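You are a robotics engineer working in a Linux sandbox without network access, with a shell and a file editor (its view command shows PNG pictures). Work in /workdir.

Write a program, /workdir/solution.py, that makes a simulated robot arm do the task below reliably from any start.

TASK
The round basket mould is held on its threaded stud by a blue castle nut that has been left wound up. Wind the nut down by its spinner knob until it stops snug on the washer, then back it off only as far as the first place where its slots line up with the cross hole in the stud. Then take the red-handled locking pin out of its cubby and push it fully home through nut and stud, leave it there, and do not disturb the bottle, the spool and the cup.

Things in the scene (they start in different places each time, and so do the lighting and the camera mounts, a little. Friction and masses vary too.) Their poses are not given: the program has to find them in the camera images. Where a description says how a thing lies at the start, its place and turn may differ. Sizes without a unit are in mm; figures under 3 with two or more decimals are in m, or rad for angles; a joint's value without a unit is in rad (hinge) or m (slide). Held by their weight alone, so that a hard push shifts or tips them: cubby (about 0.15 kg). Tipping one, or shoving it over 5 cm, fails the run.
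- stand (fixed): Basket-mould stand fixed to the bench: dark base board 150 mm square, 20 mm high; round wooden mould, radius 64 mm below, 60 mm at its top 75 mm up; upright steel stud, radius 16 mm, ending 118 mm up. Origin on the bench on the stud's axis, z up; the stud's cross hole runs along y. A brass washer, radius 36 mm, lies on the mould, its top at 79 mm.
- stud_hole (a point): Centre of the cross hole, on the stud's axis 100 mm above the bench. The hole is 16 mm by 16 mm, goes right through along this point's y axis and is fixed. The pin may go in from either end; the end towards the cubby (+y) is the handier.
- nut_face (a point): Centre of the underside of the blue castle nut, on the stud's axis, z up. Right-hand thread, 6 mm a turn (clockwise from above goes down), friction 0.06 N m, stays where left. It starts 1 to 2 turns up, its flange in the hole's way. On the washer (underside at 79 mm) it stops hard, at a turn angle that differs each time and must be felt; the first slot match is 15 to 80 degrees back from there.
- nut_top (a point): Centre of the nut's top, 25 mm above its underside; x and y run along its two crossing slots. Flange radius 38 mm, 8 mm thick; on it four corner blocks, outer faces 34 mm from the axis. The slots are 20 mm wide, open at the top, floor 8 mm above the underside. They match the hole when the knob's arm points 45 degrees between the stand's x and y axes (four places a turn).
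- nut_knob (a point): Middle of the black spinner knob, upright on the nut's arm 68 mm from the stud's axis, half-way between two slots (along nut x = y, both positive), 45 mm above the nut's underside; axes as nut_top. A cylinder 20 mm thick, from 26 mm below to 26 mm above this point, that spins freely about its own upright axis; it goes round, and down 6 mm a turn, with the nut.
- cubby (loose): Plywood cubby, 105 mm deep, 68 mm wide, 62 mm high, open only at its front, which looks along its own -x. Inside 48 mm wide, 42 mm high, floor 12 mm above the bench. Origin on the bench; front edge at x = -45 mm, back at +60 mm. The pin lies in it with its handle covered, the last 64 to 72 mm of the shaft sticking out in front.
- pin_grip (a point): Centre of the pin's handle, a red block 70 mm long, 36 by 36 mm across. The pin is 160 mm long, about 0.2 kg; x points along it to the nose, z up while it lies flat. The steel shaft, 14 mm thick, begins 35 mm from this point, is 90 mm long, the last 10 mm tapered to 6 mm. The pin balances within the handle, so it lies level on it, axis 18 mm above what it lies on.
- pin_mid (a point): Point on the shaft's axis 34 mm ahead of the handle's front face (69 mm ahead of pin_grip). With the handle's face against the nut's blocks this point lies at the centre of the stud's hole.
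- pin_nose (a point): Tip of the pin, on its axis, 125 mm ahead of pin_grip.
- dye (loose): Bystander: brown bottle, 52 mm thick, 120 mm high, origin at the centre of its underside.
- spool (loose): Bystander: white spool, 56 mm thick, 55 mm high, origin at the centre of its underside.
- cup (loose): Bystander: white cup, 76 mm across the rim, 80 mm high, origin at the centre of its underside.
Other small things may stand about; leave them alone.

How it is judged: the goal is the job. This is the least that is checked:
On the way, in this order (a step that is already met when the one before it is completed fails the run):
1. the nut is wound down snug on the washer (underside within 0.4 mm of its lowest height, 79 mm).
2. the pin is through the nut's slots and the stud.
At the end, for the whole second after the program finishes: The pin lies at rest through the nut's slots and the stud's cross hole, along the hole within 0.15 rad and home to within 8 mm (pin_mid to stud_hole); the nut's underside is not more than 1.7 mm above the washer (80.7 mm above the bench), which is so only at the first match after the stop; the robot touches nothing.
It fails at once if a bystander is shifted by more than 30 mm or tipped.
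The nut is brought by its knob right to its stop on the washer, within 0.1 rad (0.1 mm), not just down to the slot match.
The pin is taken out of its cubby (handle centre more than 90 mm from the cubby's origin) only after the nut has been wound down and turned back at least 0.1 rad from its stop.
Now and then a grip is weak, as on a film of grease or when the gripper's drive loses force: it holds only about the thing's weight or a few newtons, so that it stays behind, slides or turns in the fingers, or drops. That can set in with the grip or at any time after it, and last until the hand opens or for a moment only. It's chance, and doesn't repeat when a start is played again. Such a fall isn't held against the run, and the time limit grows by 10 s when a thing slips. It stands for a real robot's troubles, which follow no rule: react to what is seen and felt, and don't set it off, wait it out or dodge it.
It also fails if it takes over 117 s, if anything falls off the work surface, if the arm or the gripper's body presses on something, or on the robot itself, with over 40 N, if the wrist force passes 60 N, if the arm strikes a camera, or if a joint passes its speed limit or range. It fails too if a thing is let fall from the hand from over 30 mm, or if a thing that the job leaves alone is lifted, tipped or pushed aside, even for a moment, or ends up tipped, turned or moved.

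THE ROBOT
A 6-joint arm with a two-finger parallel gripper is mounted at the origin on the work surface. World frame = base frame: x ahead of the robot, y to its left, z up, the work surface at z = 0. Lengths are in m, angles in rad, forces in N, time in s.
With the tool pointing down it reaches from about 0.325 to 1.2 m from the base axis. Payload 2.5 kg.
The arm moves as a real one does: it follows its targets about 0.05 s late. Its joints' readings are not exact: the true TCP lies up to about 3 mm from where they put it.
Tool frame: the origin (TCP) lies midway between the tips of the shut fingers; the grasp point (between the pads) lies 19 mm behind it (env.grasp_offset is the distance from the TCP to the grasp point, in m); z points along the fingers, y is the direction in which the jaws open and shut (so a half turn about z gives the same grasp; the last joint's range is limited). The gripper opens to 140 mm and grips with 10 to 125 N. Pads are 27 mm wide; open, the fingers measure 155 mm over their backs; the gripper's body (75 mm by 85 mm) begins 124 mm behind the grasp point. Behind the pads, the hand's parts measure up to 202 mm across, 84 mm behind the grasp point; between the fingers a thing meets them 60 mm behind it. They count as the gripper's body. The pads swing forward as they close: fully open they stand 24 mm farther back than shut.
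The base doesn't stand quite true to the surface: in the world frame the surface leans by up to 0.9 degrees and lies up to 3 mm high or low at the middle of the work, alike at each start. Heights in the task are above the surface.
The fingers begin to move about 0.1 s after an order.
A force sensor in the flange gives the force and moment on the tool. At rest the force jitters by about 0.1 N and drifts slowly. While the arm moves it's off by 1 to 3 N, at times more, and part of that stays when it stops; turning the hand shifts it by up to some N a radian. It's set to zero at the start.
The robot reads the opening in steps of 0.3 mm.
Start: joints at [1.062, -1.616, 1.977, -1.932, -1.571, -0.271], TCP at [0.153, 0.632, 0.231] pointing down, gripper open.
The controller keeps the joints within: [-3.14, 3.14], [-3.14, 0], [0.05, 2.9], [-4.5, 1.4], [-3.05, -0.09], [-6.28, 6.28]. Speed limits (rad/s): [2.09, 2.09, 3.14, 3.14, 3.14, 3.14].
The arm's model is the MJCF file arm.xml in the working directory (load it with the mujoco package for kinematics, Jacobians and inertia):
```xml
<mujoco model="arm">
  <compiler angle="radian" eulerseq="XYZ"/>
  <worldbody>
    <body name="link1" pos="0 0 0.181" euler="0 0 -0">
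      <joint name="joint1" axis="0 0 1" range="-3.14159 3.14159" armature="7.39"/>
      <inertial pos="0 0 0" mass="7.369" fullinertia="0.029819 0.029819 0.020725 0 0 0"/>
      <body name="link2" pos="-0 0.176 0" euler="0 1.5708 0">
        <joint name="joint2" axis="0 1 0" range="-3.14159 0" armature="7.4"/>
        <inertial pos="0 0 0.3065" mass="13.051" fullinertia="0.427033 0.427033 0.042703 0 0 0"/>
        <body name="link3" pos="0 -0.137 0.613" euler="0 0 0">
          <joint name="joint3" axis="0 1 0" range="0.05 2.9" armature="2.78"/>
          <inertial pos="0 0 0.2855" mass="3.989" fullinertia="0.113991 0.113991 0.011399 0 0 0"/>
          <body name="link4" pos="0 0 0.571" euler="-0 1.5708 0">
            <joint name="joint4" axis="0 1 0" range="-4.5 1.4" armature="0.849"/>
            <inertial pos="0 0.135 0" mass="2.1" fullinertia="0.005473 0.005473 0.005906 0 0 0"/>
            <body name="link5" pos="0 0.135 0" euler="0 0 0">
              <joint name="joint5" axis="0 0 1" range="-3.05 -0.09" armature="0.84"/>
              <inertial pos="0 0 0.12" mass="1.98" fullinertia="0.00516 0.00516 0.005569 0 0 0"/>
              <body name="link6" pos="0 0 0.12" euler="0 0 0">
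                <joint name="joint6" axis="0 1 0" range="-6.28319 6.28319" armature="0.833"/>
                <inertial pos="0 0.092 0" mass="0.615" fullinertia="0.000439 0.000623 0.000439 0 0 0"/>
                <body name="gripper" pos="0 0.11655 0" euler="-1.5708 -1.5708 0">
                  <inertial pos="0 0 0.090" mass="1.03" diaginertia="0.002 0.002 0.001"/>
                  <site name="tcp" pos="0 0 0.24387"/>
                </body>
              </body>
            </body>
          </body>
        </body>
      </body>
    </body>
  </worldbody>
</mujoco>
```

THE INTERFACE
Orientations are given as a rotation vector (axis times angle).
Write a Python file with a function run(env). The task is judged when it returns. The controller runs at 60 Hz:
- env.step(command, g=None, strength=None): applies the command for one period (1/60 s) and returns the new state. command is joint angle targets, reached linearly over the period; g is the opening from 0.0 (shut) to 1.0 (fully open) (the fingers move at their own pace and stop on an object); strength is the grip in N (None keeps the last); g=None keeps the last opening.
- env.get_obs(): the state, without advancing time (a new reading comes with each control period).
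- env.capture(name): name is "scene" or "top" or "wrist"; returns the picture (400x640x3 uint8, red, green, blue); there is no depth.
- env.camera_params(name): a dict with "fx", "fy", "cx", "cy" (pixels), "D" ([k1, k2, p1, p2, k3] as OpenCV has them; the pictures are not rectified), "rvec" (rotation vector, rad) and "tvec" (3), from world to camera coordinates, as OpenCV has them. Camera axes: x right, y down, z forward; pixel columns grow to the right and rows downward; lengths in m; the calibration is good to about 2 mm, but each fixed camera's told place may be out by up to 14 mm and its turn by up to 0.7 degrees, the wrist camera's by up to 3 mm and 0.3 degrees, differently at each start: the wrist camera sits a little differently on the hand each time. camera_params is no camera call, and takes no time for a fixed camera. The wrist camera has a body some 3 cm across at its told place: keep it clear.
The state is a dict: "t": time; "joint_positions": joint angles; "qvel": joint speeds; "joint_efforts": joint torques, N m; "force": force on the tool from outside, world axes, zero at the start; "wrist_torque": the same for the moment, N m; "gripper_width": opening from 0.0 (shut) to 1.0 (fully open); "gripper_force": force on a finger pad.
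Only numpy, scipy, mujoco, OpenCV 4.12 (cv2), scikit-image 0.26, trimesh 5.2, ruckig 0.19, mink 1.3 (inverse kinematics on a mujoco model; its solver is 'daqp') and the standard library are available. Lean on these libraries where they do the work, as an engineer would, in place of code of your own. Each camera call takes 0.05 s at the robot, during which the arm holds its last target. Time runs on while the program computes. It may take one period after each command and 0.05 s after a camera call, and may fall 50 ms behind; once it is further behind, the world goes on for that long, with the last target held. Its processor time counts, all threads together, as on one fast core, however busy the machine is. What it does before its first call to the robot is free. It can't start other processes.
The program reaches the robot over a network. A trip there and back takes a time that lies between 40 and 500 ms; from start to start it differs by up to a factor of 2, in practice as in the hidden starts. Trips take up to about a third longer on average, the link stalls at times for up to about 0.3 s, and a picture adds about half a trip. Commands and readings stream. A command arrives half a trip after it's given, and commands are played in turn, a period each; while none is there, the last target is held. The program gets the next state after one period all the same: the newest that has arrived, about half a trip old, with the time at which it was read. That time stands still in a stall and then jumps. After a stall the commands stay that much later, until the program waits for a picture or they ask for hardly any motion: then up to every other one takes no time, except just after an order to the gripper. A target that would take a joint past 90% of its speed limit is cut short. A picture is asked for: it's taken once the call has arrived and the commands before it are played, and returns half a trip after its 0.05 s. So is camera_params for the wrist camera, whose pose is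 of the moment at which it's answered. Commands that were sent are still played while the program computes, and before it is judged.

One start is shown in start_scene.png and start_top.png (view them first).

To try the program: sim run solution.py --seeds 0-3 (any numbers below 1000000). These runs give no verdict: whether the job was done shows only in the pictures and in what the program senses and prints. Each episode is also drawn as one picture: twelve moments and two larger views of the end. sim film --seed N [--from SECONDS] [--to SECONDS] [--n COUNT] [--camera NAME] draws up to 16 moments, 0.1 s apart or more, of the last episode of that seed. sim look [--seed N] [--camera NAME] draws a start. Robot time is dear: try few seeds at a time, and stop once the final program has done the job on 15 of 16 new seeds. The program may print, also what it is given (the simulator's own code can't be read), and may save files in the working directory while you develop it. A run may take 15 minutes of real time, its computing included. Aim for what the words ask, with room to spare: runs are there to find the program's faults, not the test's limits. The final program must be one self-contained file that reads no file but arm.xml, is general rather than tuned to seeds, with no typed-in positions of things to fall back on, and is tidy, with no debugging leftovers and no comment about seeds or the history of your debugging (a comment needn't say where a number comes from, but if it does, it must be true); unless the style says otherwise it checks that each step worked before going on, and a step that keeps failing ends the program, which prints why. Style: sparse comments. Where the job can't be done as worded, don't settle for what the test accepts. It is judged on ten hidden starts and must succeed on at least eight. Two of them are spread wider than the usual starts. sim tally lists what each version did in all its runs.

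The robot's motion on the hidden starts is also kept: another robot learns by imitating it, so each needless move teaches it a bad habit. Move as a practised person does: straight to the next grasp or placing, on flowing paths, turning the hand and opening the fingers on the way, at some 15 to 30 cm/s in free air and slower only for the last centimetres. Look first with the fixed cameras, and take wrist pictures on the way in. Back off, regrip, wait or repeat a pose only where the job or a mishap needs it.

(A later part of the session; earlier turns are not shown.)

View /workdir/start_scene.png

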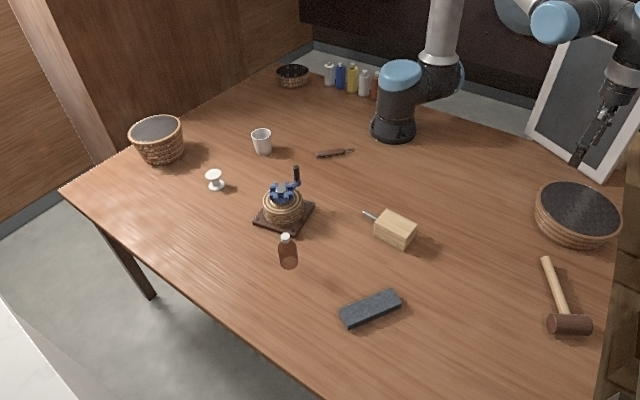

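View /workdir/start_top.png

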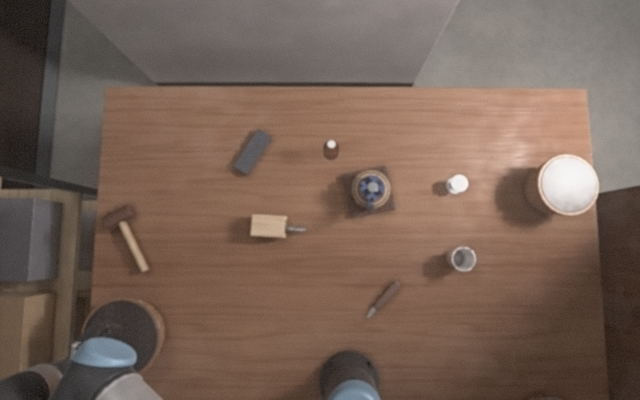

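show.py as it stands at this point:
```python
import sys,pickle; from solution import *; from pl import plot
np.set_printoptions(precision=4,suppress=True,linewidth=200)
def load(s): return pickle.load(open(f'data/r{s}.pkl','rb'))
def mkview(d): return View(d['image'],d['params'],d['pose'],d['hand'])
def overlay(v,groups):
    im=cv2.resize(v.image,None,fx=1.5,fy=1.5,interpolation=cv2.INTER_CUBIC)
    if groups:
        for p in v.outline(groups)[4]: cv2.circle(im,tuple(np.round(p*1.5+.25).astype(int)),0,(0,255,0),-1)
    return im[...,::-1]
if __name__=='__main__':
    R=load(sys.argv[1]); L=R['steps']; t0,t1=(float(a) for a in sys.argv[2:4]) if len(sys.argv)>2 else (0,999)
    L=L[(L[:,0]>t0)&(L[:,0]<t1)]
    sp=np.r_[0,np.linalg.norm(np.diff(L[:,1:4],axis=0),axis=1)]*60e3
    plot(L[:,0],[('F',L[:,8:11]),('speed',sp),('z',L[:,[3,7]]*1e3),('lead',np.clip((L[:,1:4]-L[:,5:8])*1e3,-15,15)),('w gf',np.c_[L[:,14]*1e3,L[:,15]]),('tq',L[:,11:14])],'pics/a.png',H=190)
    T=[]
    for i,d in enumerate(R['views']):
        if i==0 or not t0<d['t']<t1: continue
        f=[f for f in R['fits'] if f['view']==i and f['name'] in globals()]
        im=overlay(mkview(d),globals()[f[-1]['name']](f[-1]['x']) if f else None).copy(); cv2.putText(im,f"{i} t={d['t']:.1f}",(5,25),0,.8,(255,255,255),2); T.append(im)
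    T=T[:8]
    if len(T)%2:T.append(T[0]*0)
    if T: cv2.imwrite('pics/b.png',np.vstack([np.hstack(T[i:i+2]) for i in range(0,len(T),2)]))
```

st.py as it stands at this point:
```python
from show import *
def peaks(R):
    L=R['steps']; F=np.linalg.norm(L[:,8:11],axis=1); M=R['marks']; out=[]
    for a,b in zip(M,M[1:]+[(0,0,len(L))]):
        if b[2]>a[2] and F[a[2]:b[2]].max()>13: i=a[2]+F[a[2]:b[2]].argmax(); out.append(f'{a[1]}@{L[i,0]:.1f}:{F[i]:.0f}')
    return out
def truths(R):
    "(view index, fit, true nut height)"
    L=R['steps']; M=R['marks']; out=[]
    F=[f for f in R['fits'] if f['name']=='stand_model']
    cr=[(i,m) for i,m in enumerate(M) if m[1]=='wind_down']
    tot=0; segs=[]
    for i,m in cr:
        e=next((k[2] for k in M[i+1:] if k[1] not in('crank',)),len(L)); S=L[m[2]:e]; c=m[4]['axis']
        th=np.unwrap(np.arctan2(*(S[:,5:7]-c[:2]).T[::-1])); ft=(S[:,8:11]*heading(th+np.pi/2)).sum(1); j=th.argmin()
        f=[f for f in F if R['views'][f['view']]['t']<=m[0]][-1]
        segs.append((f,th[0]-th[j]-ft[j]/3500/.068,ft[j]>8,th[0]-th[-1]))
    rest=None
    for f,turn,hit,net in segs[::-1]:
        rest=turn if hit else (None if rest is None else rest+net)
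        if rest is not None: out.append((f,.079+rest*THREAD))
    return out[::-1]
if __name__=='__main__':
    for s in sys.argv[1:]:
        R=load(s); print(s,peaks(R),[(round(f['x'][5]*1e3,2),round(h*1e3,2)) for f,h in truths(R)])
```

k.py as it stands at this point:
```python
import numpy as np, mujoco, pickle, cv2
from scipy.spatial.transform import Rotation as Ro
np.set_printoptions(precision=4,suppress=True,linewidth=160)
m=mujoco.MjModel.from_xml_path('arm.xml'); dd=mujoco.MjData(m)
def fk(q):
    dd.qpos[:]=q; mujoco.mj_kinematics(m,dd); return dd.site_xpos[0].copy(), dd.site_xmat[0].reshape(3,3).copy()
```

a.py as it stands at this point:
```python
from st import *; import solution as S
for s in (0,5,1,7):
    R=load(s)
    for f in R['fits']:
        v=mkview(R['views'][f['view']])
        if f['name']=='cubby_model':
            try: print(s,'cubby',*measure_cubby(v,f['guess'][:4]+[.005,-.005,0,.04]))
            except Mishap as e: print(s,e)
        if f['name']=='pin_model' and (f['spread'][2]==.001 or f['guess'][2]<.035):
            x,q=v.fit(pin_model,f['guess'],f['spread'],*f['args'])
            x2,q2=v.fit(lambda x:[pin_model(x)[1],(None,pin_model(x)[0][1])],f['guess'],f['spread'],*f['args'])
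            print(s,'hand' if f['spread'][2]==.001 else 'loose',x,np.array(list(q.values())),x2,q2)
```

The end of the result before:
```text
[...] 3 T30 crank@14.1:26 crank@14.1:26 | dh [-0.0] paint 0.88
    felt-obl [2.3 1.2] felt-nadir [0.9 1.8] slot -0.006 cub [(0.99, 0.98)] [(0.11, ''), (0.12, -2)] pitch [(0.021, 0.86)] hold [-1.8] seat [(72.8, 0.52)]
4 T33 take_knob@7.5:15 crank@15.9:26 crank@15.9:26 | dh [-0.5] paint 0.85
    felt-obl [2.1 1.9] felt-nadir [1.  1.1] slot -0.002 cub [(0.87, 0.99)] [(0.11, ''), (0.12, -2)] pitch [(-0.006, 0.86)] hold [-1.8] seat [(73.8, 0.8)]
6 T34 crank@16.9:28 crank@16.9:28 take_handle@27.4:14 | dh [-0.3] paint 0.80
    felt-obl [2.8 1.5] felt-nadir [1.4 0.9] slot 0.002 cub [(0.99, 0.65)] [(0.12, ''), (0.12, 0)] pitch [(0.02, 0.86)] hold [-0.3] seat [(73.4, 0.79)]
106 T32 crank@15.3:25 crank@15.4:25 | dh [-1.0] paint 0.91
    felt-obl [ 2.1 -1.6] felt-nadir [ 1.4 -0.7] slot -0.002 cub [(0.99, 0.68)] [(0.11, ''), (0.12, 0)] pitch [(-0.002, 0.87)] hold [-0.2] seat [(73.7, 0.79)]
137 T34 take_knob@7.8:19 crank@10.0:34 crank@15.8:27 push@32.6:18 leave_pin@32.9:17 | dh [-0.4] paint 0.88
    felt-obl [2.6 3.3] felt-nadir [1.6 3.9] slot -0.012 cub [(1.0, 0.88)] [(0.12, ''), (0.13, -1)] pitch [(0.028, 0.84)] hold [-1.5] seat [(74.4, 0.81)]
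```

```bash
cd /workdir; python show.py 137 0 40; cp pics/a.png pics/c.png;  cp pics/b.png pics/d.png; python show.py 2 5 17
```

View /workdir/pics/c.png

View /workdir/pics/a.png

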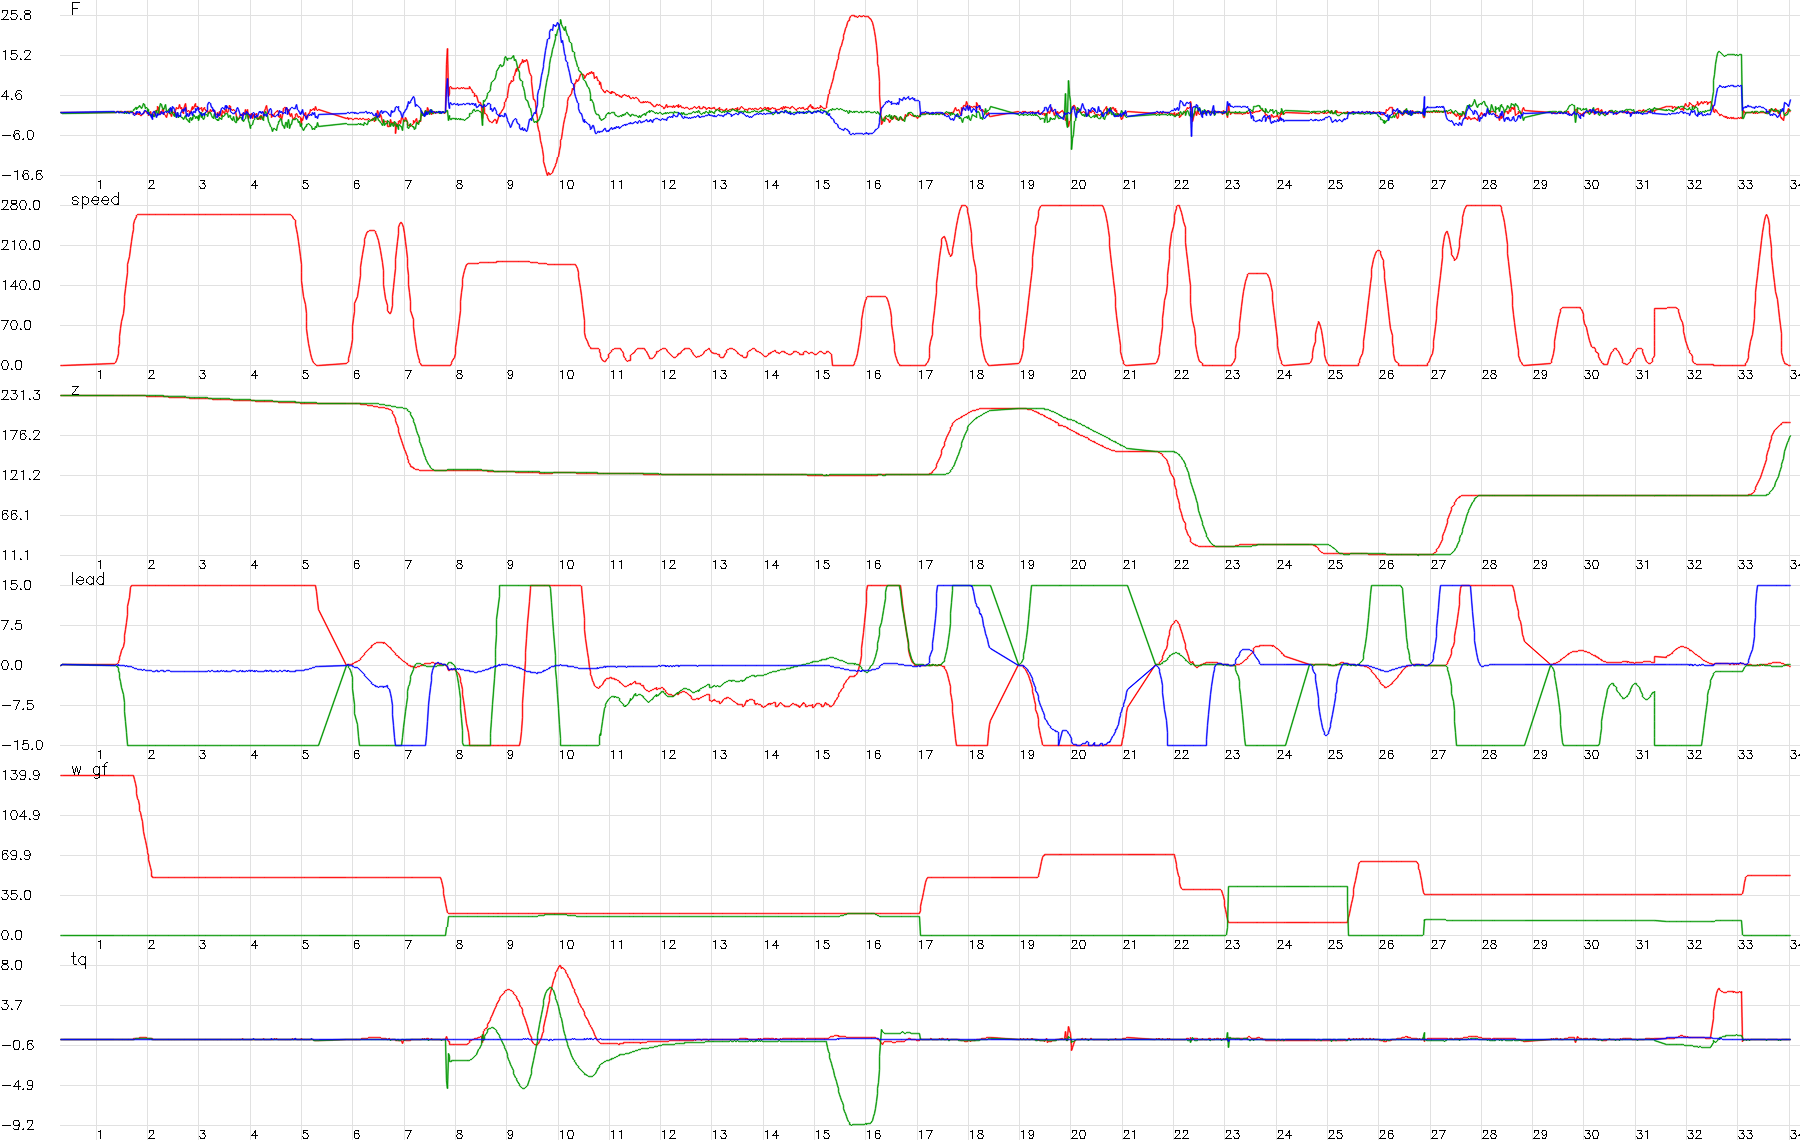

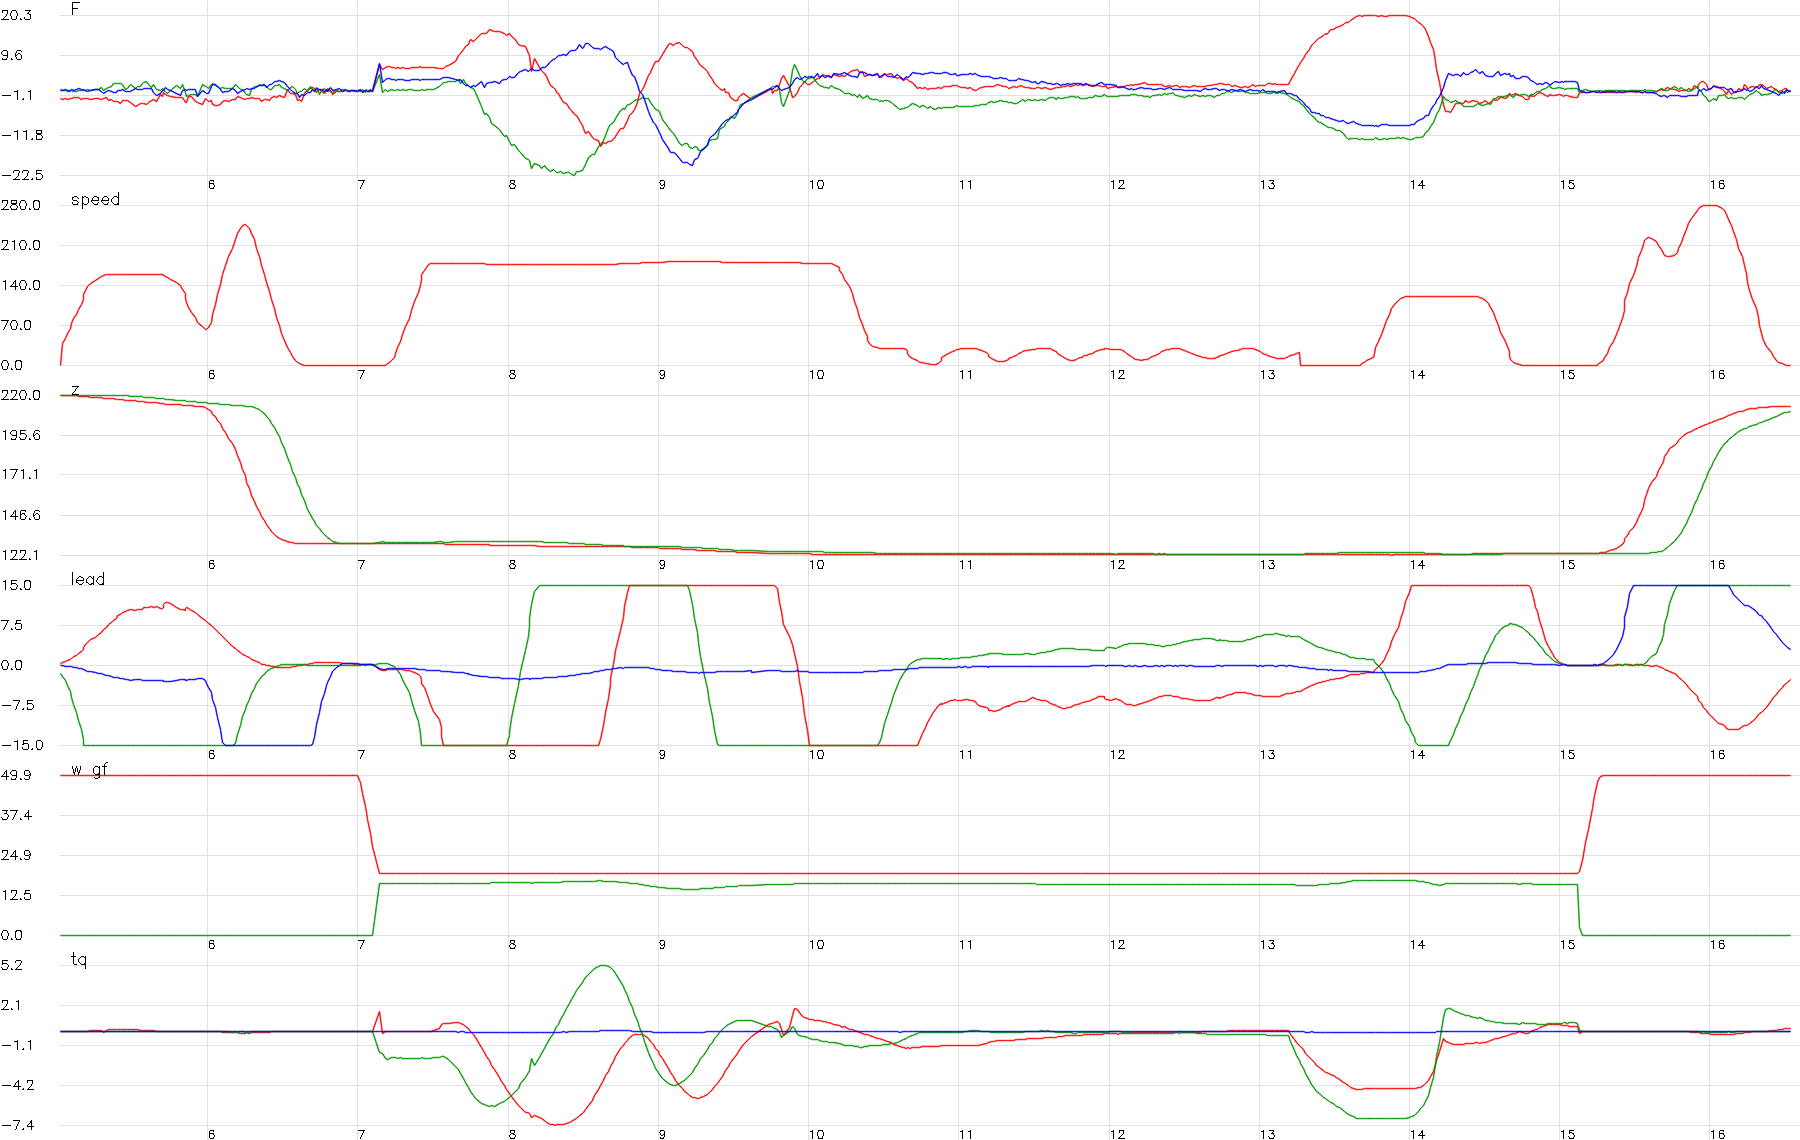

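```bash
cd /workdir; cat > a.py <<'E'
from st import *
E=[]
for s in '7 108 118 2 3 4 6 106 137'.split():
    R=load(s); M=R['marks']; F=[f for f in R['fits'] if f['name']=='stand_model']; E.append(R['fits'][0]['x'])
    ax=[m for m in M if m[1]=='see_stand'][1][4]['axis']; yaw=F[-1]['x'][3]; Rz=rot_z(yaw)
    P=[f['x'][:2]+f['x'][6:]*.12 for f in F[:2]]; fr=R['views'][1]['frame']
    print(s,'eye',E[-1]*1e3,'felt-nadir',((ax[:2]-P[1])@Rz[:2,:2]*1e3).round(1),'nadir-obl',((P[1]-P[0])@Rz[:2,:2]*1e3).round(1),'dz',round((F[1]['x'][2]-F[0]['x'][2])*1e3,1),'knob',np.degrees(wrap(F[0]['x'][4]-yaw)).round(),'yaw',np.degrees([bearing(fr[:,0])-yaw]).round(),F[0]['x'][6:],F[1]['x'][6:])
print(np.mean(E,0)*1e3)
E=[]
for i in range(8):
    from k import fk
    d=pickle.load(open(f'data/s{i}.pkl','rb')); v=View(d['wrist'],d['wrist_p']); p,R=fk(d['obs']['joint_positions'])
    m=lambda x:[("dark",place(OPEN_TIPS,R,p+R@x)),(None,place(OPEN_PADS,R,p+R@x))]
    x,q=v.fit(m,np.zeros(3),[.003]*3,(10,6,3,2)); E.append(x*1e3)
    if i==2:
        im=cv2.resize(v.image,None,fx=10,fy=10,interpolation=cv2.INTER_CUBIC)
        for u in v.outline(m(x))[4]: cv2.circle(im,tuple(np.round(u*10+4.5).astype(int)),2,(0,255,0),-1)
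        cv2.imwrite('pics/a.png',np.hstack([im[2250:3200,1300:2050],im[2250:3200,4600:5350]])[...,::-1])
print(np.array(E),np.mean(E,0))
E
python a.py
```

View /workdir/pics/a.png

```text
7 eye [-1.0588 -0.5021 -0.1998] felt-nadir [ 0.2 -0. ] nadir-obl [1.5 1. ] dz 0.5 knob 176.0 yaw [-18.] [ 0.008 -0.001] [ 0.0083 -0.0065]
108 eye [-2.8407 -0.1943  2.5681] felt-nadir [0.9 0.1] nadir-obl [1.4 0.1] dz 0.7 knob 98.0 yaw [-23.] [0.0022 0.0007] [ 0.0083 -0.0003]
118 eye [-0.6373 -0.8143  1.521 ] felt-nadir [ 1.  -1.3] nadir-obl [1.5 1.1] dz 0.4 knob 99.0 yaw [-18.] [0.0082 0.0025] [ 0.0063 -0.0052]
2 eye [-3.0938  0.7899  0.9814] felt-nadir [ 1.2 -5. ] nadir-obl [0.8 0.6] dz 0.1 knob 17.0 yaw [-16.] [0.0105 0.0046] [ 0.0094 -0.001 ]
3 eye [-0.8278  0.2032 -0.497 ] felt-nadir [0.4 2.2] nadir-obl [ 1.2 -0.2] dz 0.6 knob 128.0 yaw [-41.] [ 0.0056 -0.0062] [ 0.0042 -0.0029]
4 eye [-0.3758  0.185   2.8942] felt-nadir [0.3 1.2] nadir-obl [1.4 0.6] dz 1.3 knob 160.0 yaw [-28.] [ 0.0031 -0.0002] [ 0.0055 -0.0029]
6 eye [-0.9843  0.9771 -1.2971] felt-nadir [0.6 1.2] nadir-obl [1.4 0.5] dz 0.7 knob 124.0 yaw [-28.] [ 0.0063 -0.0028] [ 0.006  -0.0033]
106 eye [-0.7911  0.3116  0.2815] felt-nadir [ 1.2 -0.5] nadir-obl [ 0.7 -0.5] dz 0.2 knob 35.0 yaw [-43.] [ 0.001  -0.0053] [ 0.0021 -0.001 ]
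137 eye [2.1002 1.2478 0.9873] felt-nadir [0.9 3.5] nadir-obl [ 0.6 -0.4] dz 0.3 knob -15.0 yaw [-56.] [0.0093 0.0025] [0.0056 0.0039]
[-0.9455  0.2449  0.8044]
[[-2.3036  0.7634 -0.0988]
 [-1.9867 -1.9047  0.5319]
 [-3.0478  0.7938  0.8656]
 [-0.7759  0.2096 -0.4562]
 [-0.4703  0.1995  2.8125]
 [ 1.1588  0.8887  1.8108]
 [-0.9645  0.9776 -1.2733]
 [-0.9873 -0.4948 -0.1465]] [-1.1722  0.1791  0.5057]
```

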